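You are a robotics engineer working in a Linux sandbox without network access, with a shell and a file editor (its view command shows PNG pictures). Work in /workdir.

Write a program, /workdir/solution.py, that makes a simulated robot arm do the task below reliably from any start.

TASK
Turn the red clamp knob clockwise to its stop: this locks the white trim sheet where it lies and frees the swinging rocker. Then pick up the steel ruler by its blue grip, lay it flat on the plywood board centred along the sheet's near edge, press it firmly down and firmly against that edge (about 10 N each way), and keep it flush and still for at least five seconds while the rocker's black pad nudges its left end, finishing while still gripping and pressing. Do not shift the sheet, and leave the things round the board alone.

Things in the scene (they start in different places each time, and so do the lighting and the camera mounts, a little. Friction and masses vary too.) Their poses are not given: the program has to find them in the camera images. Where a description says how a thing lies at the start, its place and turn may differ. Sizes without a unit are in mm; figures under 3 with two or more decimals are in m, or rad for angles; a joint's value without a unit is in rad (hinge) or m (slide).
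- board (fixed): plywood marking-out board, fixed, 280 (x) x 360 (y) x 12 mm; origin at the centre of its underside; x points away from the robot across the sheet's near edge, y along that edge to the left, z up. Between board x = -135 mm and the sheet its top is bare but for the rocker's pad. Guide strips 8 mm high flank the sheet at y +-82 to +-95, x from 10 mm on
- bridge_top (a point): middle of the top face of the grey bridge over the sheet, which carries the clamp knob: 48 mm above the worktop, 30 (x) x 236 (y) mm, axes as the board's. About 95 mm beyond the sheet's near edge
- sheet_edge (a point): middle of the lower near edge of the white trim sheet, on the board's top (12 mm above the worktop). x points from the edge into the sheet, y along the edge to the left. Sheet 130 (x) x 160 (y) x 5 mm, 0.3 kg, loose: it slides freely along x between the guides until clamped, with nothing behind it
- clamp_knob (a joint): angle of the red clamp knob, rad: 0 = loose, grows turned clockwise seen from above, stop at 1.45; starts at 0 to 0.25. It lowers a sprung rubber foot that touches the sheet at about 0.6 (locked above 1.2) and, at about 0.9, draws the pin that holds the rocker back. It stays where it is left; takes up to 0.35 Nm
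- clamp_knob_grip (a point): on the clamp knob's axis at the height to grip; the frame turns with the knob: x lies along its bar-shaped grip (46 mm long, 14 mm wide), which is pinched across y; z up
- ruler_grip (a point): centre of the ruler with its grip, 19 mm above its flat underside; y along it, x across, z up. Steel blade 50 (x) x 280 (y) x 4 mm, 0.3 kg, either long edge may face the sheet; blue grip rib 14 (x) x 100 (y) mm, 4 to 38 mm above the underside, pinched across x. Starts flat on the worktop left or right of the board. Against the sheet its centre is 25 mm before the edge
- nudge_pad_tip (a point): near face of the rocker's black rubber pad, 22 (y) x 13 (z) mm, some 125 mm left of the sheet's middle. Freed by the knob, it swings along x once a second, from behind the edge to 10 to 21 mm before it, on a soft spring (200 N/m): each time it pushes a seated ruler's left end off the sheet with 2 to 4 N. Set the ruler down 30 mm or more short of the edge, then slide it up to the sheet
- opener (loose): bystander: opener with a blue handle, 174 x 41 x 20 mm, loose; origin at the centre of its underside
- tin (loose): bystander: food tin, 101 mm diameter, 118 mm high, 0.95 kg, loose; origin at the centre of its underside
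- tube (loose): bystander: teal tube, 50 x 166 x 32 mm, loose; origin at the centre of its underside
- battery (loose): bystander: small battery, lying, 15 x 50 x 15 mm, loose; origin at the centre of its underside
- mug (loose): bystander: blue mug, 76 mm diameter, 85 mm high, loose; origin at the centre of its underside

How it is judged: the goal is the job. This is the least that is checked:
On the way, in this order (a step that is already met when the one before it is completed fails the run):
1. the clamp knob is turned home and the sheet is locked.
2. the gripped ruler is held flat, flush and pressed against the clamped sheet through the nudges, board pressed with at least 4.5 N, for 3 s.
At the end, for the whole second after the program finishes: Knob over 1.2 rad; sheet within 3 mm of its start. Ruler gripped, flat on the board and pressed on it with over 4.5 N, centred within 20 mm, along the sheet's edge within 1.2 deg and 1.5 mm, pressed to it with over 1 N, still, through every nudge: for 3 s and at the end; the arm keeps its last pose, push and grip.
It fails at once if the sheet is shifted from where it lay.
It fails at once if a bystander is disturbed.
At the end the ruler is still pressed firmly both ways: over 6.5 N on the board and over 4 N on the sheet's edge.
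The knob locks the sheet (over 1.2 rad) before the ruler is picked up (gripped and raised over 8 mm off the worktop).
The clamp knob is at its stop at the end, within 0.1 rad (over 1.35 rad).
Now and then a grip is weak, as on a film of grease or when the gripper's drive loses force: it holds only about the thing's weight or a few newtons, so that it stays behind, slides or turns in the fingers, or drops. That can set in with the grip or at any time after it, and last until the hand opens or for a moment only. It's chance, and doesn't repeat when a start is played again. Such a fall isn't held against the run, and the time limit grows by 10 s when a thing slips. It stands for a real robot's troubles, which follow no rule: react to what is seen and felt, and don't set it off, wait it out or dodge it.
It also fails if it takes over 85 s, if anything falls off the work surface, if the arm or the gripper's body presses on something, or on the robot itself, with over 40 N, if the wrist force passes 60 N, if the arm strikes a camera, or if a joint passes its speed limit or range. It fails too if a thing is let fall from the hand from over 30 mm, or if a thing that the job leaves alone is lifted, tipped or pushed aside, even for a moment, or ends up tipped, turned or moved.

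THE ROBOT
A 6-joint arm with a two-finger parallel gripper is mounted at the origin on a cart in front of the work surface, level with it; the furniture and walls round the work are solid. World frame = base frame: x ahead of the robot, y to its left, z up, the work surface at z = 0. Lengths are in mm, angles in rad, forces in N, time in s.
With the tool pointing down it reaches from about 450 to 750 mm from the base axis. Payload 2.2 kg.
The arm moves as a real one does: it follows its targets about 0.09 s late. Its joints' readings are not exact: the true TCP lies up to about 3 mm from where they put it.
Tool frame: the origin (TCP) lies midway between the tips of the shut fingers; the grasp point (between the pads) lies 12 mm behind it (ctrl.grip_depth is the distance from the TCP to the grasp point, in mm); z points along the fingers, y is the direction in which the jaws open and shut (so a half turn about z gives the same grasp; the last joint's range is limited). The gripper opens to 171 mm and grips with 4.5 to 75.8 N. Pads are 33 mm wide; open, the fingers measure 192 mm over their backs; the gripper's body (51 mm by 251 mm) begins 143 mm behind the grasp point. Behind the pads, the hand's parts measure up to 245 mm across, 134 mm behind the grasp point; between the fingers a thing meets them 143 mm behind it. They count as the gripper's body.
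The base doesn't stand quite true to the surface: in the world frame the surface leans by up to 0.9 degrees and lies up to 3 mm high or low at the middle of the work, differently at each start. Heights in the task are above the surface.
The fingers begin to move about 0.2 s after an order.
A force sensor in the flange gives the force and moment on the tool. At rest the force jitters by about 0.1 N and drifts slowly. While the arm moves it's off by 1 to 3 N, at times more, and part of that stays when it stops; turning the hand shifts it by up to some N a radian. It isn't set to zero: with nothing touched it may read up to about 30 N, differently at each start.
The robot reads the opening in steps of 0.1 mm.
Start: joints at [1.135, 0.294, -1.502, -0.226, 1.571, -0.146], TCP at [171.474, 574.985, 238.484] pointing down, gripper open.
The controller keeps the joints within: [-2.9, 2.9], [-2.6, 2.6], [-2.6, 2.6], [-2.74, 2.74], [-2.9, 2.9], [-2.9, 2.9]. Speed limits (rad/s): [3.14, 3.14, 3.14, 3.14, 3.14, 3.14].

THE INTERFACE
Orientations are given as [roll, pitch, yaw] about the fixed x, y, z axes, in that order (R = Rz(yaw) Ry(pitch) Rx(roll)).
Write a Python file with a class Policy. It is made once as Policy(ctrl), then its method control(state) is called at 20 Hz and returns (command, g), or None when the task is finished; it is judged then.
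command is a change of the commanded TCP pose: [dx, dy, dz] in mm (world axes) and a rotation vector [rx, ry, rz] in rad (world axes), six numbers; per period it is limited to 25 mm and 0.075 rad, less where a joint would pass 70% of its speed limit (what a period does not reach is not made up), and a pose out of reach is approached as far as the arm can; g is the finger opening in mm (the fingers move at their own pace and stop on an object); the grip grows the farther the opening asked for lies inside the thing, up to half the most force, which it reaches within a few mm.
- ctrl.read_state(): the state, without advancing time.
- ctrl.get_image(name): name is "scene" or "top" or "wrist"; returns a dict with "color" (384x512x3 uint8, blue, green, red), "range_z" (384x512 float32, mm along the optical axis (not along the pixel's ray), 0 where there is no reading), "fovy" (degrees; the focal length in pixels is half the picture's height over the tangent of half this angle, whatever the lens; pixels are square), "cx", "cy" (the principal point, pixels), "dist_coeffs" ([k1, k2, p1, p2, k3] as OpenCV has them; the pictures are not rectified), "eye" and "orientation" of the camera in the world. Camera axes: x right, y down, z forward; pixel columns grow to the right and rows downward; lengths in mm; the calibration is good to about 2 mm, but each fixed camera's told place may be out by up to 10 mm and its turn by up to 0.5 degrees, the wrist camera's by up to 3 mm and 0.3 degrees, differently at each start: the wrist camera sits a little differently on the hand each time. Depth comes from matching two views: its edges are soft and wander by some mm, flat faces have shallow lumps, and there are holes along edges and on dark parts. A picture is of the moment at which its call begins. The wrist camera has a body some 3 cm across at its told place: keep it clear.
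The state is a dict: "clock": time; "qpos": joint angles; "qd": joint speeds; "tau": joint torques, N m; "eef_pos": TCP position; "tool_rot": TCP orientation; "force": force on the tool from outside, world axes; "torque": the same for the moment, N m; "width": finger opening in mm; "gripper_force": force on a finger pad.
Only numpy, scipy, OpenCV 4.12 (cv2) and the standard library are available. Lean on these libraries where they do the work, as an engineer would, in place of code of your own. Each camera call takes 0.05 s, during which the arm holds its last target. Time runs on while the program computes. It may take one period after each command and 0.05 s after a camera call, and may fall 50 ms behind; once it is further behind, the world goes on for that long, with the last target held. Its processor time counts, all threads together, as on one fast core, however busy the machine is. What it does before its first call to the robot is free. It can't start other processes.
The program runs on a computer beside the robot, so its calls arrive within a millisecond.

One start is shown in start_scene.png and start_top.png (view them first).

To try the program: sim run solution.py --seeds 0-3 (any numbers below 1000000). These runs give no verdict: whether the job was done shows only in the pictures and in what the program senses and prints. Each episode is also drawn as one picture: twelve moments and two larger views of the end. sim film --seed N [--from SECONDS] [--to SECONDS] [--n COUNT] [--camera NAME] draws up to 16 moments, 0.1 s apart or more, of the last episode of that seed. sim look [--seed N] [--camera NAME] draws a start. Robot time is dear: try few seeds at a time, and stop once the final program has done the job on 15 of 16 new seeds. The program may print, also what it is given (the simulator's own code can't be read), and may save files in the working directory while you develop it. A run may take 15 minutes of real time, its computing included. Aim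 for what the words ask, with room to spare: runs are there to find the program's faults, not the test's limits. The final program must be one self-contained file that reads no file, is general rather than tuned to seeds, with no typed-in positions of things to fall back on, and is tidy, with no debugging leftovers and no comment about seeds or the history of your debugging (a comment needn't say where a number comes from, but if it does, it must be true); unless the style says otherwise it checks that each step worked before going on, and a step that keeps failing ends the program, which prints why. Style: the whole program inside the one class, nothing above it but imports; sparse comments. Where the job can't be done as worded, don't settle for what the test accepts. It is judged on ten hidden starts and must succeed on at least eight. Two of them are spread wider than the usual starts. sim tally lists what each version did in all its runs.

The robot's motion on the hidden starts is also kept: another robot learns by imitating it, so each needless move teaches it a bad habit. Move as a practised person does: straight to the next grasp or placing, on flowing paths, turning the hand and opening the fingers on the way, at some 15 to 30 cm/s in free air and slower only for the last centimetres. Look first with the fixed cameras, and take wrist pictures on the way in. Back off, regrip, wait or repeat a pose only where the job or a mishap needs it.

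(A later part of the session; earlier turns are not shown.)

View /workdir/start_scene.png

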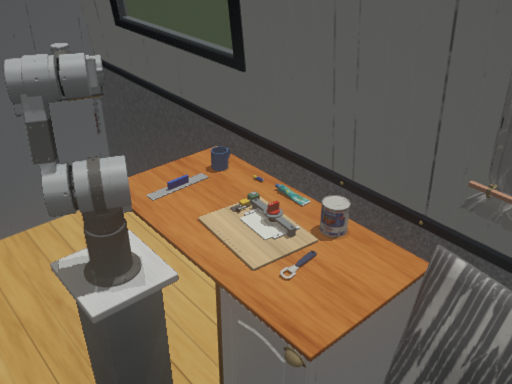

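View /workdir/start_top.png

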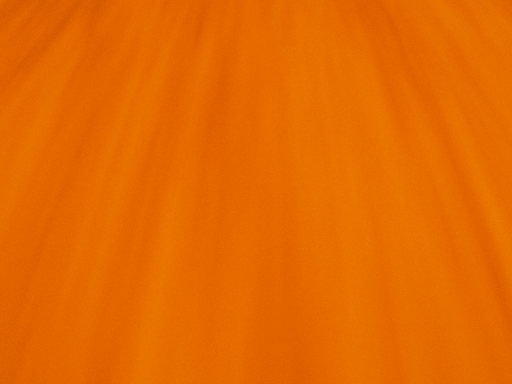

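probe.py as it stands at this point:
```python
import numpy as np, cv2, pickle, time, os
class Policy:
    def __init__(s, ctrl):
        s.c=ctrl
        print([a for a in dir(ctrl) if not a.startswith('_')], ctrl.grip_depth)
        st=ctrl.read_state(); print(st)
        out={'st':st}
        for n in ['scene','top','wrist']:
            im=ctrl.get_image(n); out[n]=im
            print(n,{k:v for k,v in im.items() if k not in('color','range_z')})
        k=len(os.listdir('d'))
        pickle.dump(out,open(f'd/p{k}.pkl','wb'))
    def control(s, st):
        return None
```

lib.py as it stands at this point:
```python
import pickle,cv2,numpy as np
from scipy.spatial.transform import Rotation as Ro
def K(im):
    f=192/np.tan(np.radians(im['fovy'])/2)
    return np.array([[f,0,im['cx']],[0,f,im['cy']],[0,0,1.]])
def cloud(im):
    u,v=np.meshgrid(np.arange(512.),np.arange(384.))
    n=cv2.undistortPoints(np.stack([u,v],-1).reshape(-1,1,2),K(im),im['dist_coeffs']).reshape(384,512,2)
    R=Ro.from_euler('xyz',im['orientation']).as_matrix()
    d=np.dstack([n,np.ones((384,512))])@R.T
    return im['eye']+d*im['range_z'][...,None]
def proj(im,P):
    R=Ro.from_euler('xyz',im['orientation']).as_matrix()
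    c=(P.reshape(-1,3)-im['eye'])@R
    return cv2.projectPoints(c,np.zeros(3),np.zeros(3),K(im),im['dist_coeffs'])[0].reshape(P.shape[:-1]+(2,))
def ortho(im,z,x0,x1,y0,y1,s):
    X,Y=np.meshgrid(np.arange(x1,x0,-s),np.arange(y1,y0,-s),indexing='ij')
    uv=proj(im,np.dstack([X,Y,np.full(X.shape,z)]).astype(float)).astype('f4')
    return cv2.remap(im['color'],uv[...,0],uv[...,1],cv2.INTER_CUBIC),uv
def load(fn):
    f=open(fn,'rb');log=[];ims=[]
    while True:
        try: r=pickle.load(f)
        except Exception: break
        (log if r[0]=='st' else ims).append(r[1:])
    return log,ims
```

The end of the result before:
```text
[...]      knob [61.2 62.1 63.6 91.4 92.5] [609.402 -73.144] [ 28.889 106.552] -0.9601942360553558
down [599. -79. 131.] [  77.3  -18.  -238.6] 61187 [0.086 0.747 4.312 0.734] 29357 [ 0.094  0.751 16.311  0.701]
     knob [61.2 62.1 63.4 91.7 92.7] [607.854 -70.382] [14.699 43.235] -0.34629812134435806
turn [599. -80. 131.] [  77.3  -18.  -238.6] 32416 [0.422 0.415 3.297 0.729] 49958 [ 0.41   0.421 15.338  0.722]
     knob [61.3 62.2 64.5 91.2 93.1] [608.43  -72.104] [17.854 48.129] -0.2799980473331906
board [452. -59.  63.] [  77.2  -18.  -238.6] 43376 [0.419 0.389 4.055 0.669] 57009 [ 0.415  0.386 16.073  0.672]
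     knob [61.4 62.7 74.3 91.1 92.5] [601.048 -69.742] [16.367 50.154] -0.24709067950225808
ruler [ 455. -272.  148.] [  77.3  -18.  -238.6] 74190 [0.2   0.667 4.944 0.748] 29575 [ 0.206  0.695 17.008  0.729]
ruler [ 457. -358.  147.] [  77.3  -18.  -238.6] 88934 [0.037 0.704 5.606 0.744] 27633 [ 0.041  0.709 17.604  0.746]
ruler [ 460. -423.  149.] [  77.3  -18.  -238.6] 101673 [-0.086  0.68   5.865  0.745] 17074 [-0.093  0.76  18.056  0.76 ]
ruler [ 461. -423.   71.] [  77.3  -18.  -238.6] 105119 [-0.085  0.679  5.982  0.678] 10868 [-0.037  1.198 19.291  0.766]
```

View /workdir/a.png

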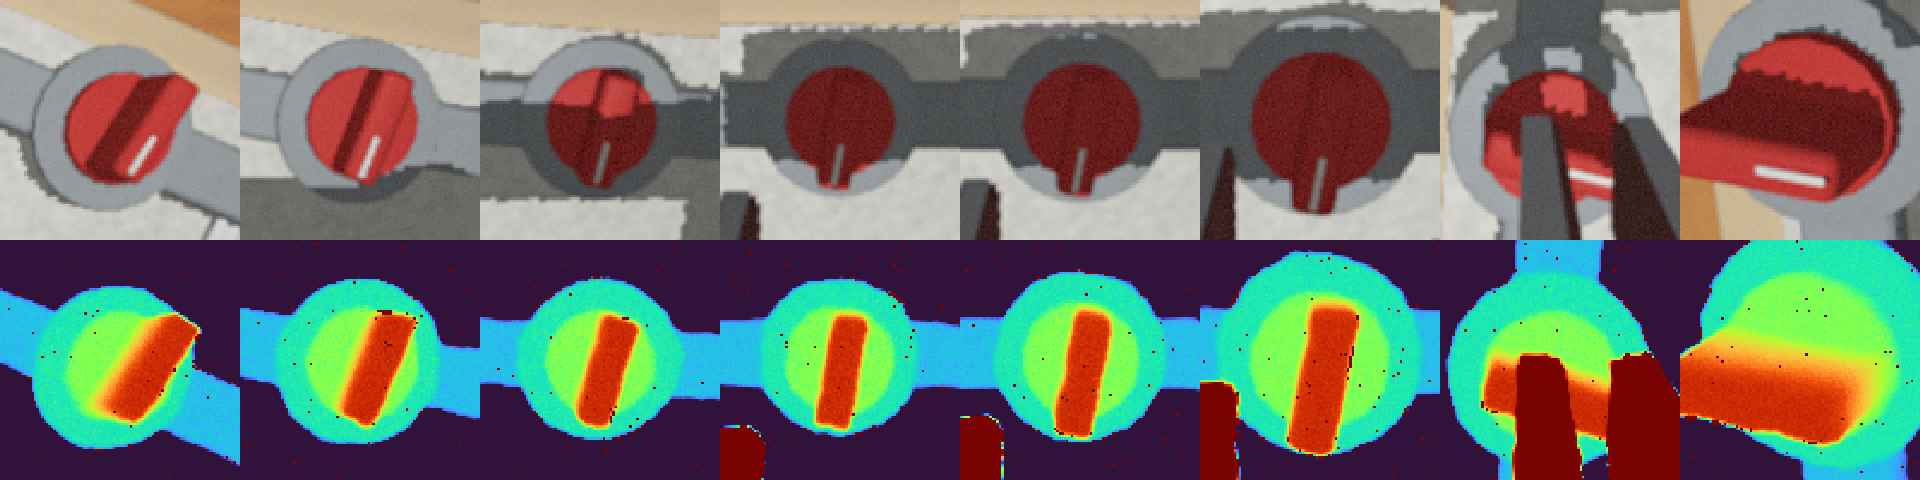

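```bash
cd /workdir; cat > probe.py <<'E'
import pickle, os
class Policy:
    def __init__(s, ctrl):
        out={'st':ctrl.read_state(),'scene':ctrl.get_image('scene')}
        pickle.dump(out,open(f'd/q{int(abs(out["scene"]["eye"][0])*1000)}.pkl','wb'))
        print(f'q{int(abs(out["scene"]["eye"][0])*1000)}')
    def control(s, st):
        return None
E
sim run probe.py --seeds 4-15 | grep -E "seed|  q" | paste - - | awk '{print $2,$NF}' | tr -d : | while read s f; do mv d/$f.pkl d/p$s.pkl; done; ls d
cat > v.py <<'E'
from lib import *
I=[]
for k in range(16):
    im=pickle.load(open(f'd/p{k}.pkl','rb'))['scene']
    c,uv=ortho(im,5,250,900,-700,650,2.8);I.append(c)
    P=cloud(im);hsv=cv2.cvtColor(im['color'],cv2.COLOR_BGR2HSV);H,S,V=[hsv[...,i].astype(int) for i in range(3)]
    m=((H<6)|(H>170))&(S>130)&(P[...,2]>30)&(P[...,2]<130)&(im['range_z']>0)
    print(k,np.median(P[m],0).round())
cv2.imwrite('a.png',np.vstack([np.hstack(I[i:i+4]) for i in range(0,16,4)]))
log,ims=load('d/ex1.pkl')
q=np.array([l[1]['qpos'] for l in log]);p=np.array([l[1]['eef_pos'] for l in log])
a=q[:,1];b=q[:,1]-q[:,2];c=b+q[:,3]
A=np.c_[np.cos(a),np.cos(b),np.cos(c),np.ones(len(a))];x=np.linalg.lstsq(A,p[:,2],rcond=None)[0];print(x,np.std(A@x-p[:,2]))
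E
python3 v.py
```

View /workdir/a.png

```text
ex1.pkl
p0.pkl
p1.pkl
p10.pkl
p11.pkl
p12.pkl
p13.pkl
p14.pkl
p15.pkl
p2.pkl
p3.pkl
p4.pkl
p5.pkl
p6.pkl
p7.pkl
p8.pkl
p9.pkl
0 [598. -81.  83.]
1 [589. -96.  70.]
2 [616.  14.  62.]
3 [525. -87.  73.]
4 [532. -62.  72.]
5 [513.  62.  61.]
6 [ 505. -110.   77.]
7 [612.  -9.  66.]
8 [595.  20.  69.]
9 [608. -44.  85.]
10 [ 585. -167.   83.]
11 [ 523. -174.   62.]
12 [ 625. -119.   62.]
13 [620. -96.  73.]
14 [ 531. -118.   78.]
15 [622. -73.  73.]
[314.66560757 287.17756227 222.6131863    1.64834729] 0.0030041189704262615
```

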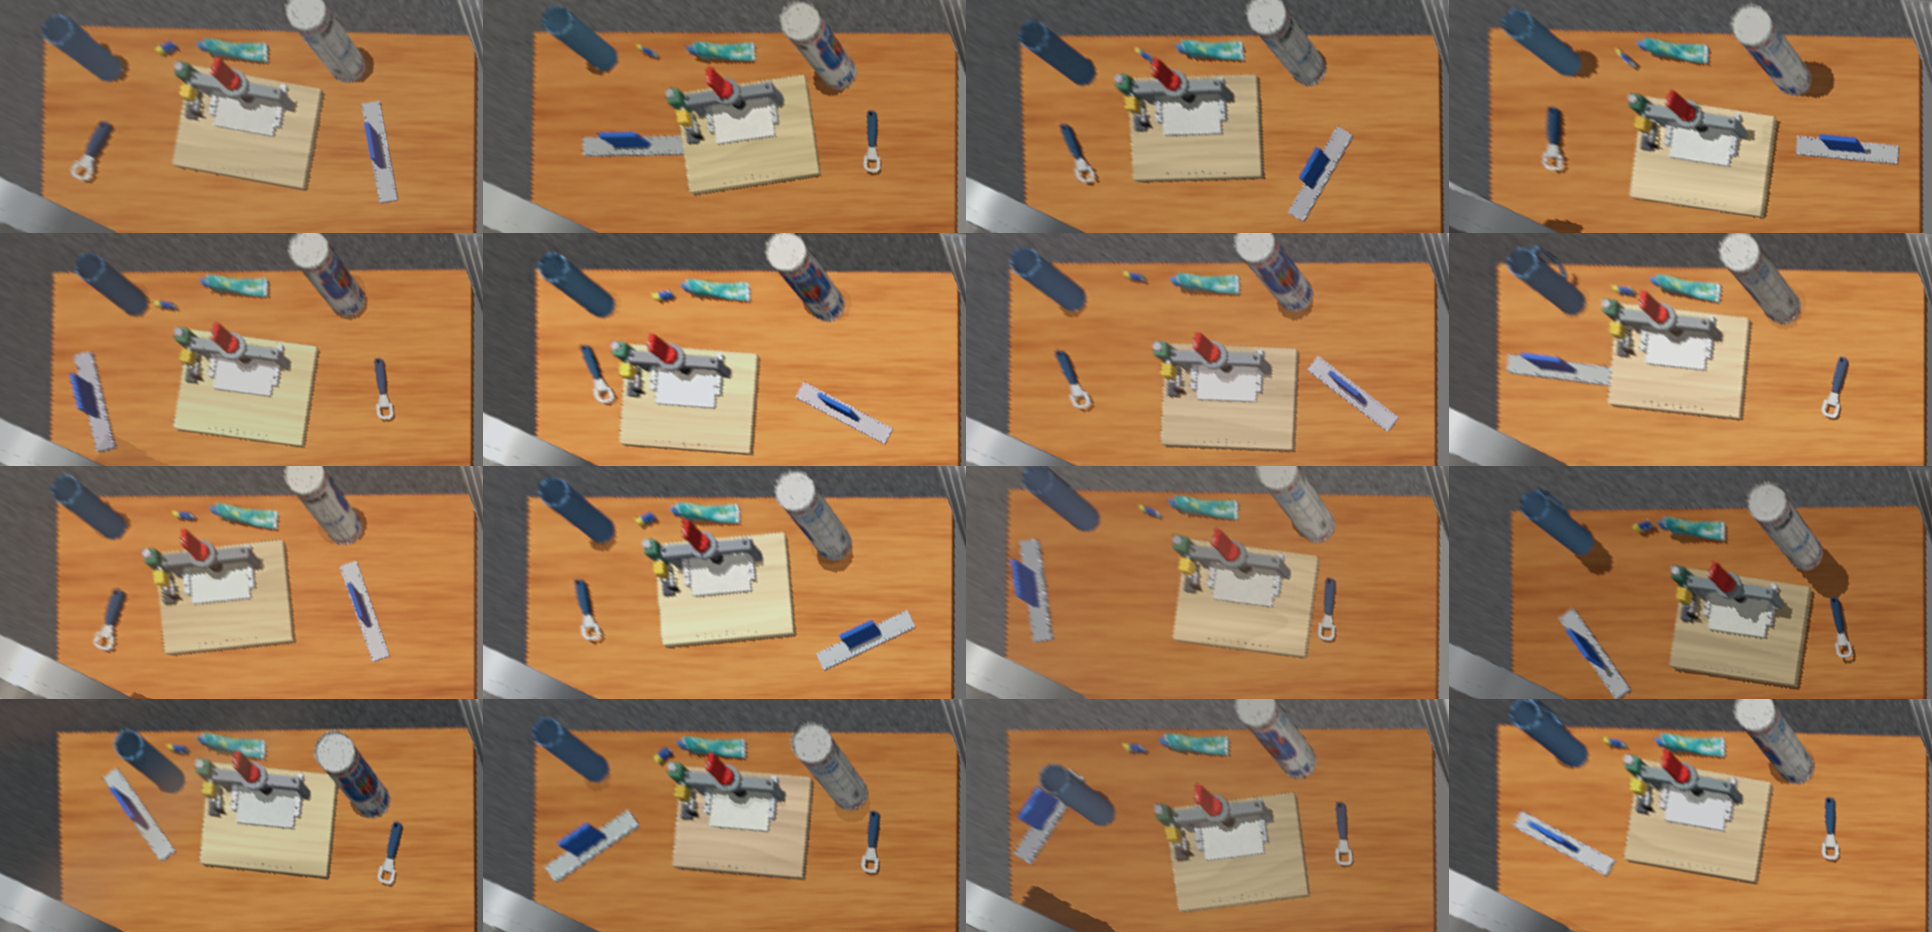

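```bash
cd /workdir; cat > solution.py <<'E'
from itertools import product
from types import SimpleNamespace

import cv2
import numpy as np
from scipy.ndimage import map_coordinates, uniform_filter1d
from scipy.spatial import cKDTree
from scipy.spatial.transform import Rotation
from scipy.stats import theilslopes


class Policy:
    """Locks the clamp, then holds the ruler against the sheet.

    A pose is [x, y, z, tilt about x, tilt about y, yaw] of the downward tool.
    Moves are smooth strokes that overlap, summed in self.plan.
    """

    DT = 0.05
    START = (171.474, 574.985, 238.484, 0.0, 0.0, 1.281)
    SPEED, TURN_SPEED = 270.0, 1.15
    WRIST, ARM_OFFSET, SENSOR = 317.4, 87.3, 0.294
    CRUISE, CARRY = 150.0, 40.0
    BAR, OPEN, SHUT, FIRM = 14.0, 34.0, 4.0, 22.0
    KNOB_STOP, SET_DOWN_GAP, HALF_BLADE = 1.45, 34.0, 25.0
    PRESS, HOLD, TRIES = 10.5, 5.6, 4

    def __init__(self, ctrl):
        self.ctrl = ctrl
        self.state = None
        self.pose = np.array(self.START)
        self.sent = self.pose[:3].copy(), self.rotation(self.pose)
        self.plan = np.zeros((0, 6))
        self.opening = self.OPEN
        self.wrenches = []
        self.zero = np.zeros(6)
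        self.rays = {}
        self.knob = self.board_yaw = self.board_plane = self.edge = None
        self.ruler = self.obstacles = self.held = None
        self.steps = self.job()

    def control(self, state):
        self.state = state
        tool = Rotation.from_euler("xyz", state["tool_rot"])
        self.wrenches.append(tool.inv().apply([state["force"], state["torque"]]).ravel())
        try:
            next(self.steps)
        except StopIteration:
            return None
        except RuntimeError as why:
            print(f"Stopped: {why}")
            return None
        self.pose += self.plan[:1].sum(0)
        self.plan = self.plan[1:]
        place, turn = self.within_reach(self.pose)
        command = np.r_[place - self.sent[0], (turn * self.sent[1].inv()).as_rotvec()]
        self.sent = place, turn
        return command, self.opening

    # The job

    def job(self):
        self.look("wrist")
        scene = self.survey()
        knob = self.spot_knob(scene)
        self.travel([*knob, self.CRUISE, 0, 0, 0])
        for _ in range(self.TRIES):
            if not (yield from self.home_in(self.see_knob, 50)):
                raise RuntimeError("the wrist camera does not find the knob")
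            locked = yield from self.turn_knob()
            yield from self.release()
            if locked:
                break
            print("The knob is not at its stop; gripping it again")
            self.travel(self.pose + [0, 0, 50, 0, 0, 0])
        else:
            raise RuntimeError("the knob does not reach its stop")

        scene.points[..., :2] += self.knob[:2] - knob
        self.ruler = self.spot_ruler(scene)
        self.obstacles = self.spot_obstacles(scene)
        for _ in range(self.TRIES + 1):
            if (yield from self.pick()) and (yield from self.carry()) and (yield from self.press()):
                return
            print("The ruler is not held as it should be; taking it again")
            yield from self.put_down()
        raise RuntimeError("the ruler keeps slipping")

    def turn_knob(self):
        self.tare()
        while self.opening > self.SHUT:
            self.opening = max(self.SHUT, self.opening - (6 if self.opening > 24 else 2))
            yield from self.give_way()
        for _ in range(5):
            yield from self.give_way()
        if not self.gripping():
            return False
        stop = self.board_yaw - self.KNOB_STOP
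        turn = min(0, stop + 0.1 - self.pose[5])
        self.stroke([0, 0, 0, 0, 0, turn], 0.5 - turn / self.TURN_SPEED)
        while self.pose[5] > stop - 0.2 and self.state["width"] < self.BAR + 3:
            if self.load()[1][2] > 0.6 and self.state["tool_rot"][2] < stop + 0.08:
                self.plan = self.plan[:0]
                self.pose[5] += 0.02
                return True
            if len(self.plan) < 4:
                self.pose[5] -= 0.012
            yield from self.give_way()
        self.halt()
        return False

    def give_way(self):
        # The moment shows a side load better than the force, whose zero shifts as the hand turns.
        torque = self.load()[1]
        side = np.array([-torque[1], torque[0]]) / self.SENSOR
        self.pose[:2] += np.clip(0.025 * self.beyond(side, 1.0), -0.5, 0.5)
        yield

    def pick(self):
        self.reach_over(self.ruler)
        if not (yield from self.home_in(self.see_ruler, 55)):
            self.ruler = self.spot_ruler(self.survey())
            self.reach_over(self.ruler)
            if not (yield from self.home_in(self.see_ruler, 55)):
                raise RuntimeError("the wrist camera does not find the ruler")
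        # With the fingertips seated on the blade, pressing does not rely on the pads' friction.
        if not (yield from self.touch(12, 3)):
            return False
        return (yield from self.grip())

    def grip(self):
        for _ in range(self.TRIES):
            self.opening = self.SHUT
            firm = 0
            for _ in range(20):
                self.pose[2] += np.clip(0.008 * (self.load()[0][2] - 3), -0.1, 0.3)
                yield
                firm = firm + 1 if self.gripping() else 0
                if firm == 2:
                    return True
            if abs(self.state["width"] - self.BAR) > 3:
                return False
            print("The grip is weak; closing again")
            yield from self.release()
        raise RuntimeError("the grip stays weak")

    def carry(self):
        route, height = self.route()
        lift = max(5, height + 4 + self.worktop(self.pose) - self.pose[2])
        self.stroke([0, 0, lift, 0, 0, 0], 0.4 + lift / 200)
        yield from self.follow(3)
        self.merge(route)
        for leave in (max(len(route) - 5, 6), 6):
            while len(self.plan) > leave:
                if self.state["width"] < self.BAR - 4:
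                    return False
                yield
            view = self.look("wrist")
            if not self.see_held(view):
                return False
        self.see_board(view)
        self.aim(self.seat(self.SET_DOWN_GAP, 3), 0.35, 0.45 + (height - self.CARRY + 25) / 200,
                 0.15 if height > self.CARRY else 0)
        yield from self.follow(1)
        return (yield from self.touch(10, 3))

    def press(self):
        ahead, _ = self.axes(self.board_yaw)
        ahead = np.r_[ahead, ahead @ self.board_plane[:2]]
        flush = self.seat(0, 0)[:3]
        drags, recent, friction, speed, since = [], [], 4.0, 0.0, None
        deadline = self.state["clock"] + 20
        while self.state["clock"] < deadline:
            if not self.gripping():
                if abs(self.state["width"] - self.BAR) > 8:
                    return False
                print("The grip is weak; closing again")
                self.pose[:3] -= 2 * ahead
                yield from self.release()
                if not (yield from self.grip()):
                    return False
                recent, since = [], None
            force, torque = self.load()
            moment = torque - np.cross([0, 0, -self.SENSOR], force)
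            down, push = force[2], -force @ ahead
            gap = (flush - self.pose[:3]) @ ahead
            if gap < -9:
                return False

            # The board's friction, felt before the pad is in reach, comes on top of the edge's share.
            if 21 < gap < self.SET_DOWN_GAP - 3 and down > 4:
                drags.append(push / down)
                friction = self.PRESS * np.clip(np.median(drags), 0.15, 0.7)
            error = np.array([self.PRESS - down, self.PRESS + friction - push])
            recent = recent[-5:] + [error]
            steady = len(recent) == 6 and gap < 4 and np.abs(np.mean(recent, 0)).max() < (1 if since is None else 2.5)
            since = (since or self.state["clock"]) if steady else None
            if since and self.state["clock"] - since > self.HOLD:
                print(f"Holding with {down:.1f} N on the board and {push - friction:.1f} N on the edge")
                return True

            if since:
                error = 0.3 * self.beyond(error, 0.7)
            speed = np.clip(4 * (gap - 3), 0, speed + 5).clip(0, 22) if error[1] > 1 else 0
            self.pose[:3] += ahead * (speed * self.DT + np.clip(0.02 * error[1], -0.4, 0.2))
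            self.pose[2] -= np.clip(0.008 * error[0], -0.3, 0.1)
            if not since:
                self.pose[3:5] += 0.0003 * self.beyond(moment @ ahead, 0.3) * ahead[:2]
                if gap < 4:
                    self.pose[5] += 0.001 * self.beyond(torque[2], 0.15)
            yield
        raise RuntimeError("the ruler does not settle against the sheet")

    def put_down(self):
        self.halt()
        yield from self.follow()
        if self.state["width"] > self.BAR - 4 and self.pose[2] - self.worktop(self.pose) > 20:
            self.see_held(self.look("wrist"))
            sag = self.held[2] if self.held is not None else 30
            drop = self.pose[2] - self.worktop(self.pose) - sag - 24
            if drop > 0:
                self.stroke([0, 0, -drop, 0, 0, 0], 0.4 + drop / 80)
                yield from self.follow(1)
            yield from self.touch(30, 10)
        yield from self.release()
        self.ruler = self.pose[[0, 1, 5]]

    def release(self):
        self.opening = self.OPEN
        for _ in range(20):
            yield
            if self.state["width"] > self.BAR + 6 and self.state["gripper_force"] < 8:
                return

    def gripping(self):
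        return abs(self.state["width"] - self.BAR) < 2 and self.state["gripper_force"] > self.FIRM

    # Feeling

    def tare(self):
        self.zero = np.median(self.wrenches[-7:], 0)

    def load(self):
        tool = Rotation.from_euler("xyz", self.state["tool_rot"])
        return tool.apply((self.wrenches[-1] - self.zero).reshape(2, 3))

    def touch(self, reach, force):
        first = len(self.wrenches) - 6
        for step in range(int(reach / 0.25)):
            if step < 10:
                self.zero = np.median(self.wrenches[first:-2], 0)
            if self.load()[0][2] > force:
                self.plan = self.plan[:0]
                self.pose[2] += 0.25
                return True
            self.pose[2] -= 0.25
            yield
        return False

    @staticmethod
    def beyond(value, band):
        return value - np.clip(value, -band, band)

    # Moving

    @staticmethod
    def axes(yaw):
        return np.array([[np.cos(yaw), np.sin(yaw)], [-np.sin(yaw), np.cos(yaw)]])

    @staticmethod
    def rotation(pose):
        return Rotation.from_rotvec([pose[3], pose[4], 0]) * Rotation.from_euler("xz", [np.pi, pose[5]])

    def within_reach(self, pose):
        # Close to the base the elbow runs out, so the hand leans outward over the ruler's far edge.
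        place, turn = pose[:3].copy(), self.rotation(pose)
        wrist = (place - turn.apply([0, 0, self.WRIST]))[:2]
        least = np.hypot(222.5 + np.sqrt(max(0, 165 ** 2 - (place[2] - 2) ** 2)), self.ARM_OFFSET)
        if wrist @ wrist < least ** 2:
            ahead, left = self.axes(self.board_yaw or 0)
            along = wrist @ ahead
            lean = (np.sqrt(along ** 2 + least ** 2 - wrist @ wrist) - along) / self.WRIST
            turn = Rotation.from_rotvec(np.r_[left * lean, 0]) * turn
            place[2] += self.HALF_BLADE * lean
        return place, turn

    def hand_yaws(self, place, yaw):
        base = np.arctan2(place[1], place[0]) - np.arcsin(self.ARM_OFFSET / np.hypot(*place[:2]))
        yaws = yaw + np.pi * np.arange(-2, 3)
        return yaws[np.abs(base - yaws) < 2.7]

    def profile(self, seconds, delay=0.0):
        count = max(2, round(seconds / self.DT))
        ticks = np.arange(count) + 0.5
        ramp = np.minimum(ticks, count - ticks) / min(10, count / 2)
        speed = np.sin(np.pi / 2 * np.minimum(ramp, 1)) ** 2
        return np.r_[np.zeros(round(delay / self.DT)), speed / speed.sum()]

    def merge(self, steps):
        self.plan = np.pad(self.plan, ((0, max(0, len(steps) - len(self.plan))), (0, 0)))
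        self.plan[:len(steps)] += steps

    def stroke(self, change, seconds, delay=0.0):
        self.merge(np.outer(self.profile(seconds, delay), change))

    def goal(self):
        return self.pose + self.plan.sum(0)

    def duration(self, change):
        return 0.5 + max(np.linalg.norm(change[:3]) / self.SPEED, abs(change[5]) / self.TURN_SPEED)

    def travel(self, target, delay=0.0):
        change = target - self.goal()
        self.stroke(change, self.duration(change), delay)

    def aim(self, target, across, down, delay=0.0):
        """Lines up with the target and sinks to it; a large correction delays the sinking."""
        change = target - self.goal()
        sink, change[2] = change[2], 0
        extra = max(0, 2 * self.duration(change) - 1 - across)
        extra = min(extra, self.duration(change) + 0.2)
        self.stroke(change, across + extra)
        self.stroke([0, 0, sink, 0, 0, 0], down, delay + extra)

    def follow(self, leave=0):
        while len(self.plan) > leave:
            yield

    def halt(self):
        self.plan = np.outer(np.linspace(0.8, 0.2, 4), self.plan[:1].sum(0))

    def reach_over(self, ruler):
        far = np.linalg.norm(ruler[:2] - self.pose[:2]) > 30
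        yaws = self.hand_yaws(ruler, ruler[2])
        yaw = yaws[np.abs(yaws - self.pose[5] - 0.4 * far).argmin()]
        height = self.CRUISE if far else 110
        self.stroke([0, 0, height - self.goal()[2], 0, 0, 0], 0.8)
        self.travel([*ruler[:2], height, *self.pose[3:5], yaw], 0.35 * far)
        if not far:
            self.merge(np.zeros((24, 6)))

    def home_in(self, see, hover):
        """Takes two wrist pictures on the way in and bends the path to what they show."""
        for leave in (13, 7, 0):
            yield from self.follow(leave)
            target = see(self.look("wrist"))
            if target is not None:
                break
        else:
            return False
        self.aim(target + [0, 0, hover, 0, 0, 0], 0.65, 0.85)
        yield from self.follow(5)
        closer = see(self.look("wrist"))
        self.aim(target if closer is None else closer, 0.3, 0.75)
        yield from self.follow(1)
        return True

    def worktop(self, place):
        return self.board_plane @ [place[0], place[1], 1] - 12

    def seat(self, gap, height):
        """The pose that holds the ruler level and centred, this far from the edge and the board."""
        shift, offset, sag, pitch, twist = self.held
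        yaws = self.board_yaw + np.pi * np.array([-0.5, 0.5])
        yaw = yaws[np.abs(yaws - self.goal()[5]).argmin()] + twist
        along, left = self.axes(yaw)
        centre = self.edge - self.axes(self.board_yaw)[0] * (gap + self.HALF_BLADE)
        tilt = self.board_plane[[1, 0]] * [1, -1] - pitch * left
        return np.r_[centre - shift * along + offset * left, self.worktop(centre) + 16 + sag + height, tilt, yaw]

    def route(self):
        """The quickest low way to the set-down place that swings the ruler clear of everything."""
        ahead, left = self.axes(self.board_yaw)
        end = self.edge - ahead * (self.SET_DOWN_GAP + self.HALF_BLADE)
        way = end - self.pose[:2]
        tilt = self.board_plane[[1, 0]] * [1, -1] - self.pose[3:5]
        turns = self.hand_yaws(end, self.board_yaw + np.pi / 2) - self.pose[5]
        spans = (0, 1), (0, 0.55), (0.35, 1)
        best = None
        for turn, *timing in product(turns[np.abs(turns) < 2.6], spans, spans[::2], spans):
            parts = (np.r_[ahead * (way @ ahead), 0, 0, 0, 0], np.r_[left * (way @ left), 0, tilt, 0],
                     np.r_[0, 0, 0, 0, 0, turn])
            seconds = max(self.duration(np.r_[way, 0, 0, 0, 0]),
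                          *(self.duration(part) / (b - a) for part, (a, b) in zip(parts, timing)))
            steps = np.zeros((round(seconds / self.DT) + 1, 6))
            for part, (a, b) in zip(parts, timing):
                share = self.profile(seconds * (b - a), seconds * a)
                steps[:len(share)] += np.outer(share, part)
            path = np.vstack([self.pose, (self.pose + steps.cumsum(0))[2::3]])
            x, y = (self.obstacles[:, :2] - path[:, None, :2]).transpose(2, 0, 1)
            cos, sin = np.cos(path[:, 5:]), np.sin(path[:, 5:])
            room = np.hypot(self.beyond(x * cos + y * sin, 140), self.beyond(y * cos - x * sin, self.HALF_BLADE))
            in_way = room.min(0) <= np.clip(room[0] - 4, 0, 22)
            height = max(self.CARRY, self.obstacles[in_way, 2].max(initial=0) + 20)
            cost = seconds + 0.2 * abs(turn) + 0.1 * sum(span != spans[0] for span in timing) + height / 20
            if best is None or cost < best[0]:
                best = cost, steps[:-1] if not steps[-1].any() else steps, height
        return best[1:]

    # Seeing

    def look(self, name):
        state = self.ctrl.read_state()
        image = self.ctrl.get_image(name)
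        depth = image["range_z"]
        rows, columns = depth.shape
        focal = rows / 2 / np.tan(np.radians(image["fovy"]) / 2)
        lens = np.array([[focal, 0, image["cx"]], [0, focal, image["cy"]], [0, 0, 1]]), np.array(image["dist_coeffs"])
        if name not in self.rays:
            pixels = np.dstack(np.meshgrid(np.arange(columns), np.arange(rows))).astype(np.float32)
            flat = cv2.undistortPoints(pixels.reshape(-1, 1, 2), *lens).reshape(rows, columns, 2)
            self.rays[name] = np.dstack([flat, np.ones_like(depth)])
        turn, eye = Rotation.from_euler("xyz", image["orientation"]).as_matrix(), np.array(image["eye"])
        points = cv2.transform(self.rays[name] * np.where(depth > 0, depth, np.nan)[..., None], np.c_[turn, eye])
        b, g, r = cv2.split(image["color"].astype(np.float32))
        total = b + g + r + 1
        return SimpleNamespace(points=points, warm=(r - b) / total, lens=lens, turn=turn, eye=eye, state=state,
                               red=(r - 2 * g + b > 0.17 * total) & (r > b),
                               blue=b - np.maximum(r, g) > 0.05 * total)

    @staticmethod
    def blobs(mask, least):
        count, labels, stats, _ = cv2.connectedComponentsWithStats(mask.astype(np.uint8))
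        return [labels == i for i in 1 + np.argsort(-stats[1:count, 4]) if stats[i, 4] >= least]

    @staticmethod
    def fit_plane(points):
        terms, keep = np.c_[points[:, :2], np.ones(len(points))], slice(None)
        for _ in range(4):
            plane = np.linalg.lstsq(terms[keep], points[keep, 2], rcond=None)[0]
            error = np.abs(terms @ plane - points[:, 2])
            keep = error <= 3 * np.median(error)
        return plane

    @staticmethod
    def fit_bar(points):
        """Centre, heading, length and width of a filled rectangle of points."""
        spread, directions = np.linalg.eigh(np.cov(points[:, :2].T))
        width, length = np.sqrt(12 * np.abs(spread))
        return points[:, :2].mean(0), np.arctan2(directions[1, 1], directions[0, 1]), length, width

    @staticmethod
    def nearest(heading, wanted):
        return wanted + (heading - wanted + np.pi / 2) % np.pi - np.pi / 2

    def fit_edge(self, view, origin, along, across, span, reach):
        """Offset and slope of the line where wood gives way to a grey face in the direction across."""
        u, v = np.arange(*span, 2.0), np.arange(-reach - 4, reach + 4.1, 0.5)
        grid = origin + u[:, None, None] * along + v[:, None] * across
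        local = ((grid - view.eye) @ view.turn).reshape(-1, 3)
        pixels = cv2.projectPoints(local, np.zeros(3), np.zeros(3), *view.lens)[0].reshape(len(u), len(v), 2)
        where = pixels[..., 1], pixels[..., 0]
        warm = uniform_filter1d(np.nan_to_num(map_coordinates(view.warm, where, order=1)), 5, axis=1)
        hidden = map_coordinates(view.points[..., 2], where, order=0, cval=1e3) > grid[..., 2] + 12
        hidden = uniform_filter1d(hidden.astype(float), 13, axis=1) > 0.01
        step = np.where(hidden[:, 3:-3], 0, warm[:, :-6] - warm[:, 6:])
        peak = step.max(1)
        good = peak > max(0.035, 0.5 * np.percentile(peak, 85))
        if good.sum() < 15:
            return None
        weight = (step - 0.6 * peak[:, None]).clip(0) * (np.abs(v[3:-3] - v[3 + step.argmax(1), None]) < 3)
        u, found = u[good], weight[good] @ v[3:-3] / weight[good].sum(1)
        slope, offset = theilslopes(found, u, method="joint")[:2]
        close = np.abs(offset + slope * u - found) < 1
        return np.polyfit(u[close], found[close], 1)[::-1] if close.sum() >= 15 else None

    def survey(self):
        """The scene camera's points over the worktop, with z as the height above it."""
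        scene = self.look("scene")
        x, y, z = scene.points.transpose(2, 0, 1)
        over = (x > 200) & (x < 780) & (np.abs(y) < 700)
        plane = self.fit_plane(scene.points[over & (np.abs(z) < 40) & (scene.warm > 0.2)][::4])
        z -= plane[0] * x + plane[1] * y + plane[2]
        scene.points[~(over & (z > -15) & (z < 135))] = np.nan
        return scene

    def spot_knob(self, scene):
        height = scene.points[..., 2]
        taller = scene.points[height > 106][:, :2]
        for blob in self.blobs(scene.red & (height > 45), 20):
            centre = np.median(scene.points[blob][:, :2], 0)
            if (np.linalg.norm(taller - centre, axis=1) < 65).sum() < 25:
                away = centre - scene.eye[:2]
                return centre + 8 * away / np.linalg.norm(away)
        raise RuntimeError("the scene camera does not find the knob")

    def spot_ruler(self, scene):
        height = scene.points[..., 2]
        tall = cKDTree(scene.points[height > 62][:, :2])
        steel = scene.points[(np.abs(scene.warm) < 0.09) & ~scene.blue & (height < 26)][:, :2]
        best = 0, None
        for blob in self.blobs(scene.blue & (height > 16) & (height < 55), 12):
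            rib = scene.points[blob][:, :2]
            centre = np.median(rib, 0)
            if tall.query_ball_point(centre, 22, return_length=True) > 15:
                continue
            for heading in np.arange(0, np.pi, 0.06):
                along, across = self.axes(heading) @ (steel - centre).T
                blade = (np.abs(across) < 28) & (np.abs(along) < 150)
                score = np.sqrt((blade & (along > 55)).sum() + 5) * np.sqrt((blade & (along < -55)).sum() + 5)
                if score > max(best[0], 18):
                    best = score, np.r_[centre, self.fit_bar(np.vstack([steel[blade], rib]))[1]]
        if best[1] is None:
            raise RuntimeError("the scene camera does not find the ruler")
        return best[1]

    def spot_obstacles(self, scene):
        """Points [x, y, height] of whatever stands high enough to meet the carried ruler."""
        solid = cv2.morphologyEx((scene.points[..., 2] > 26).astype(np.uint8), cv2.MORPH_OPEN, np.ones((2, 2)))
        points = scene.points[(solid > 0) & (scene.points[..., 2] > 26)]
        along, across = np.abs(self.axes(self.ruler[2]) @ (points[:, :2] - self.ruler[:2]).T)
        points = points[(along > 85) | (across > 30) | (points[:, 2] > 52)]
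        points = points[np.argsort(-points[:, 2])]
        points = points[np.unique((points[:, :2] / 12).round(), axis=0, return_index=True)[1]]
        fixture = [(0, y) for y in range(-95, 180, 15)] + [(x, 175) for x in range(15, 150, 15)]
        return np.vstack([points, np.c_[self.edge + fixture @ self.axes(self.board_yaw), np.full(len(fixture), 40)]])

    def see_knob(self, view):
        z = view.points[..., 2]
        near = np.linalg.norm(view.points[..., :2] - self.goal()[:2], axis=2) < 85
        red = view.points[view.red & near & (z > 45) & (z < 105)]
        if len(red) < 300:
            return None
        top = np.percentile(red[:, 2], 92) - 0.5
        bars = self.blobs(near & (np.abs(z - top) < 5), 200)
        bars = [bar for bar in bars if view.red[bar].mean() > 0.5]
        if not bars:
            return None
        centre, heading, length, width = self.fit_bar(view.points[bars[0]])
        if not (35 < length < 56 and width < 22):
            return None
        self.knob = np.r_[centre, top]
        if self.edge is None:
            radius = np.linalg.norm(view.points[..., :2] - centre, axis=2)
            bridge = view.points[(radius > 45) & (radius < 105) & (np.abs(z - top + 44) < 4)]
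            if len(bridge) < 300:
                return None
            self.board_yaw = self.nearest(self.fit_bar(bridge)[1] + np.pi / 2, 0)
            self.board_plane = np.array([0, 0, top - 80])
        if not self.see_board(view) and self.edge is None:
            return None
        yaw = self.nearest(heading, self.board_yaw - self.KNOB_STOP / 2)
        return np.r_[centre, top - 22, self.board_plane[[1, 0]] * [1, -1], yaw]

    def see_board(self, view):
        """Refines the board's plane and the sheet's edge."""
        axes = self.axes(self.board_yaw)
        guess = self.knob[:2] - 95 * axes[0] if self.edge is None else self.edge
        points = view.points[::3, ::3].reshape(-1, 3)
        x, y = axes @ (points[:, :2] - guess).T
        height = points[:, 2] - points[:, :2] @ self.board_plane[:2] - self.board_plane[2]
        bare = ((x > -95) & (x < -20) & (np.abs(y) < 165)) | ((x > -95) & (x < 125) & (np.abs(y + 135) < 30))
        bare &= np.abs(height) < 7
        if bare.sum() > 300:
            self.board_plane = self.fit_plane(points[bare])
        # From beyond the edge the camera sees the sheet's top end, from before it the foot of its face.
        level = self.worktop(guess) + (17 if (view.eye[:2] - guess) @ axes[0] > 0 else 12)
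        ahead, left = np.c_[axes, axes @ self.board_plane[:2]]
        line = self.fit_edge(view, np.r_[guess, level], left, ahead, (-70, 71), 25 if self.edge is None else 10)
        if line is None:
            return False
        self.board_yaw -= np.arctan(line[1])
        ahead = self.axes(self.board_yaw)[0]
        self.edge = self.knob[:2] + ahead * ((guess + line[0] * axes[0] - self.knob[:2]) @ ahead)
        return True

    def see_ruler(self, view):
        height = view.points[..., 2] - self.worktop(self.goal())
        for blob in self.blobs(view.blue & (height > 22) & (height < 75), 300):
            points = view.points[blob]
            rib = points[points[:, 2] > np.percentile(points[:, 2], 90) - 10]
            centre, heading, length, width = self.fit_bar(rib)
            if not (85 < length < 115 and width < 22):
                continue
            yaws = self.hand_yaws(centre, heading)
            yaw = yaws[np.abs(yaws - self.goal()[5]).argmin()]
            along, left = self.axes(yaw)
            ends = np.percentile(rib[:, :2] @ along, [1, 99])
            centre = centre + along * (ends.mean() - centre @ along)
            points = view.points[::2, ::2].reshape(-1, 3)
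            x, y = np.abs(self.axes(yaw) @ (points[:, :2] - centre).T)
            blade = points[(x > 58) & (x < 132) & (y < 19) & (np.abs(points[:, 2] - np.median(rib[:, 2]) + 34) < 20)]
            if len(blade) < 150:
                continue
            plane = self.fit_plane(blade)
            slope = along * (plane[:2] @ along) + left * (self.board_plane[:2] @ left)
            return np.r_[centre, plane @ [*centre, 1] + 5, slope[1], -slope[0], yaw]
        return None

    def see_held(self, view):
        """Measures how the ruler sits in the tool frame; False if it has slipped."""
        tool = Rotation.from_euler("xyz", view.state["tool_rot"]).as_matrix()
        place = view.state["eef_pos"]
        points = (view.points[::2, ::2] - place) @ tool
        x, y, z = points.transpose(2, 0, 1)
        blade = points[(x > 60) & (x < 125) & (np.abs(y) < 17) & (np.abs(z) < 60)]
        rib = points[view.blue[::2, ::2] & (np.abs(y) < 14) & (x > 0) & (x < 110) & (np.abs(z + 25) < 40)]
        self.held = None
        if len(blade) < 100 or len(rib) < 20:
            return False
        pitch, _, sag = self.fit_plane(blade)
        shift = np.percentile(rib[:, 0], 98) - 50
        along, across = tool @ [1, 0, pitch], tool[:, 1]
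        lines = []
        for side in (1, -1):
            origin = place + tool @ [0, side * self.HALF_BLADE, sag]
            line = self.fit_edge(view, origin, along, -side * across, (25, 125), 7)
            if line is not None:
                lines.append(-side * line)
        offset, twist = np.mean(lines, 0) if lines else (0, 0)
        self.held = np.array([shift, offset, sag, pitch, twist])
        return abs(shift) < 12 and abs(sag) < 8 and abs(pitch) < 0.04
E
cat > wrap.txt <<'E'


import pickle, time, os
_P=Policy
class Policy(_P):
    def __init__(s,ctrl):
        s._c=ctrl; s._f=None; s._buf=[]
        class C:
            grip_depth=ctrl.grip_depth
            def read_state(_): return ctrl.read_state()
            def get_image(_,n):
                st=ctrl.read_state(); im=ctrl.get_image(n); s._w(('im',s._tag(),n,st,im)); return im
        n=len([f for f in os.listdir('logs')]); s._f=open(f'logs/{n:03d}.pkl','wb'); print('log',n)
        super().__init__(C())
    def _w(s,r): pickle.dump(r,s._f); s._f.flush()
    def _tag(s):
        g=s.steps;t=[]
        while g is not None: t.append(g.gi_code.co_name); g=g.gi_yieldfrom if not g.gi_running else None
        return '/'.join(t[1:])
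    def control(s,st):
        t=time.process_time(); r=super().control(st); t=time.process_time()-t
        s._w(('st',s._tag(),st,s.pose.copy(),s.zero.copy(),s.opening,t,s.sent[0].copy()))
        if r is None: s.look('wrist')
        return r
    def see_knob(s,v):
        r=super().see_knob(v); print(f'{v.state["clock"]:.2f} knob',None if r is None else r.round(3).tolist()); return r
    def see_ruler(s,v):
        r=super().see_ruler(v); print(f'{v.state["clock"]:.2f} ruler',None if r is None else r.round(3).tolist()); return r
    def see_board(s,v):
        r=super().see_board(v); print('  board',r,None if s.edge is None else s.edge.round(1),round(s.board_yaw,4),s.board_plane.round(4),'d',None if s.edge is None else round(np.linalg.norm(s.edge-s.knob[:2]),1)); return r
    def see_held(s,v):
        r=super().see_held(v); print(f'{v.state["clock"]:.2f} held',r,None if s.held is None else s.held.round(4).tolist()); return r
    def route(s):
        r=super().route(); print('route',len(r[0]),r[0].sum(0).round(2).tolist(),round(r[1])); return r
E
mkdir -p logs; cat > v.py <<'E'
from lib import *
import time
from solution import Policy
class C:
    def __init__(s,o): s.o=o
    def read_state(s): return s.o['st']
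    def get_image(s,n): return s.o[n]
I=[]
for k in range(16):
    o=pickle.load(open(f'd/p{k}.pkl','rb'));p=Policy(C(o));t=time.time()
    sc=p.survey();kn=p.spot_knob(sc);t1=time.time();r=p.spot_ruler(sc);t2=time.time()
    p.ruler=r;p.board_yaw=0;p.edge=kn-[95,0];p.board_plane=np.array([0,0,12.]);ob=p.obstacles=p.spot_obstacles(sc)
    ys=p.hand_yaws(r,r[2]);p.pose=np.r_[r[:2],4,0,0,ys[abs(ys+1.1).argmin()]];t3=time.time();st,h=p.route();t4=time.time()
    print(k,kn.round(),r.round(2),len(ob),len(st),st.sum(0)[5].round(2),round(h),np.round([t1-t,t2-t1,t3-t2,t4-t3],3))
    c,uv=ortho(o['scene'],5,200,900,-700,650,2.8)
    f=lambda q:(int((650-q[1])/2.8),int((900-q[0])/2.8))
    for q in ob: cv2.circle(c,f(q),1,(0,0,0),-1)
    for q in (p.pose+st.cumsum(0))[::4]:
        a=p.axes(q[5])[0]*140;cv2.line(c,f(q[:2]-a),f(q[:2]+a),(0,255,0),1)
    cv2.circle(c,f(kn),4,(255,255,0),1);I.append(c)
cv2.imwrite('a.png',np.vstack([np.hstack(I[i:i+4]) for i in range(0,16,4)]))
log,ims=load('d/ex1.pkl')
p=Policy(None)
for t,n,st,im in ims[1:]:
    p.ctrl=C({'st':st,'wrist':im});t0=time.time();v=p.look('wrist');t1=time.time()
    p.pose=np.r_[598,-81,0,0,0,0.] if t!='ruler' else np.r_[460,-425,0,0,0,0.]
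    r=p.see_knob(v) if t!='ruler' else p.see_ruler(v)
    print(t,None if r is None else r.round(3).tolist(),p.edge,p.board_yaw,np.round([t1-t0,time.time()-t1],3))
E
OMP_NUM_THREADS=1 python3 v.py
```

View /workdir/a.png

```text
0 [603. -74.] [ 465.14 -421.23   -2.97] 249 55 -1.75 40 [0.479 0.014 0.004 0.019]
1 [591. -88.] [484.03 218.01   1.61] 261 33 -0.04 60 [0.047 0.013 0.004 0.01 ]
2 [621.  20.] [ 420.93 -332.62    2.59] 272 36 -1.02 40 [0.124 0.011 0.003 0.015]
3 [529. -81.] [ 481.13 -466.      1.51] 274 40 0.06 40 [0.041 0.012 0.003 0.01 ]
4 [535. -55.] [426.07 377.76  -2.9 ] 251 42 1.33 60 [0.041 0.011 0.003 0.018]
5 [513.  69.] [ 402.57 -357.91    1.11] 246 42 0.46 40 [0.045 0.014 0.003 0.01 ]
6 [ 508. -103.] [ 441.21 -444.54    0.93] 254 36 0.65 60 [0.045 0.014 0.003 0.01 ]
7 [615.  -3.] [513.9  334.23   1.46] 255 35 0.11 60 [0.04  0.012 0.002 0.007]
8 [601.  26.] [ 482.82 -375.84   -2.82] 242 40 1.25 60 [0.044 0.011 0.003 0.022]
9 [614. -38.] [ 400.18 -431.49    2.02] 256 39 -0.45 40 [0.045 0.025 0.004 0.011]
10 [ 592. -161.] [532.46 424.94  -2.97] 251 63 1.4 40 [0.046 0.017 0.004 0.025]
11 [ 529. -168.] [389.14 259.26  -2.56] 278 50 0.99 40 [0.038 0.013 0.004 0.024]
12 [ 633. -112.] [592.49 276.87  -2.55] 255 49 0.98 40 [0.035 0.016 0.003 0.019]
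13 [625. -90.] [490.98 345.09   2.16] 250 42 -0.59 60 [0.039 0.011 0.004 0.022]
14 [ 536. -112.] [ 522.23 -415.17   -3.12] 277 50 -1.59 40 [0.046 0.017 0.004 0.023]
15 [627. -68.] [486.5  309.41   1.09] 255 38 0.49 40 [0.044 0.017 0.003 0.01 ]
go [603.069, -68.399, 73.053, 0.012, -0.0, -0.356] [512.59060952 -53.28579642] -0.1655086224664256 [0.028 0.026]
go [603.555, -69.117, 73.829, 0.013, -0.002, -0.362] [512.47750008 -53.89230183] -0.16562774954057613 [0.004 0.016]
go [604.296, -68.583, 74.119, 0.013, -0.002, -0.373] [512.55088324 -53.17686527] -0.16637302800713824 [0.004 0.015]
go [605.242, -69.241, 74.186, 0.013, -0.002, -0.33] [512.6616883  -53.52364882] -0.1681640141936805 [0.004 0.016]
down [605.101, -69.218, 74.119, 0.013, -0.002, -0.346] [512.73007261 -53.64983836] -0.1669736510416755 [0.004 0.013]
down [605.323, -69.566, 74.367, 0.013, -0.002, -0.343] [512.91564192 -53.90944252] -0.16783590315860736 [0.004 0.013]
turn None [512.91564192 -53.90944252] -0.16783590315860736 [0.003 0.011]
board [601.284, -68.339, 74.884, 0.007, -0.007, -0.361] [516.0085165  -53.83369627] -0.16849096436261762 [0.004 0.015]
ruler [473.704, -410.462, 9.945, 0.006, -0.005, 0.184] [516.0085165  -53.83369627] -0.16849096436261762 [0.004 0.005]
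ruler [477.52, -410.954, 10.377, 0.006, -0.001, 0.188] [516.0085165  -53.83369627] -0.16849096436261762 [0.004 0.005]
ruler [472.85, -413.054, 10.504, 0.006, -0.001, 0.187] [516.0085165  -53.83369627] -0.16849096436261762 [0.004 0.005]
ruler [473.432, -413.364, 10.745, 0.005, 0.0, 0.184] [516.0085165  -53.83369627] -0.16849096436261762 [0.004 0.006]
```

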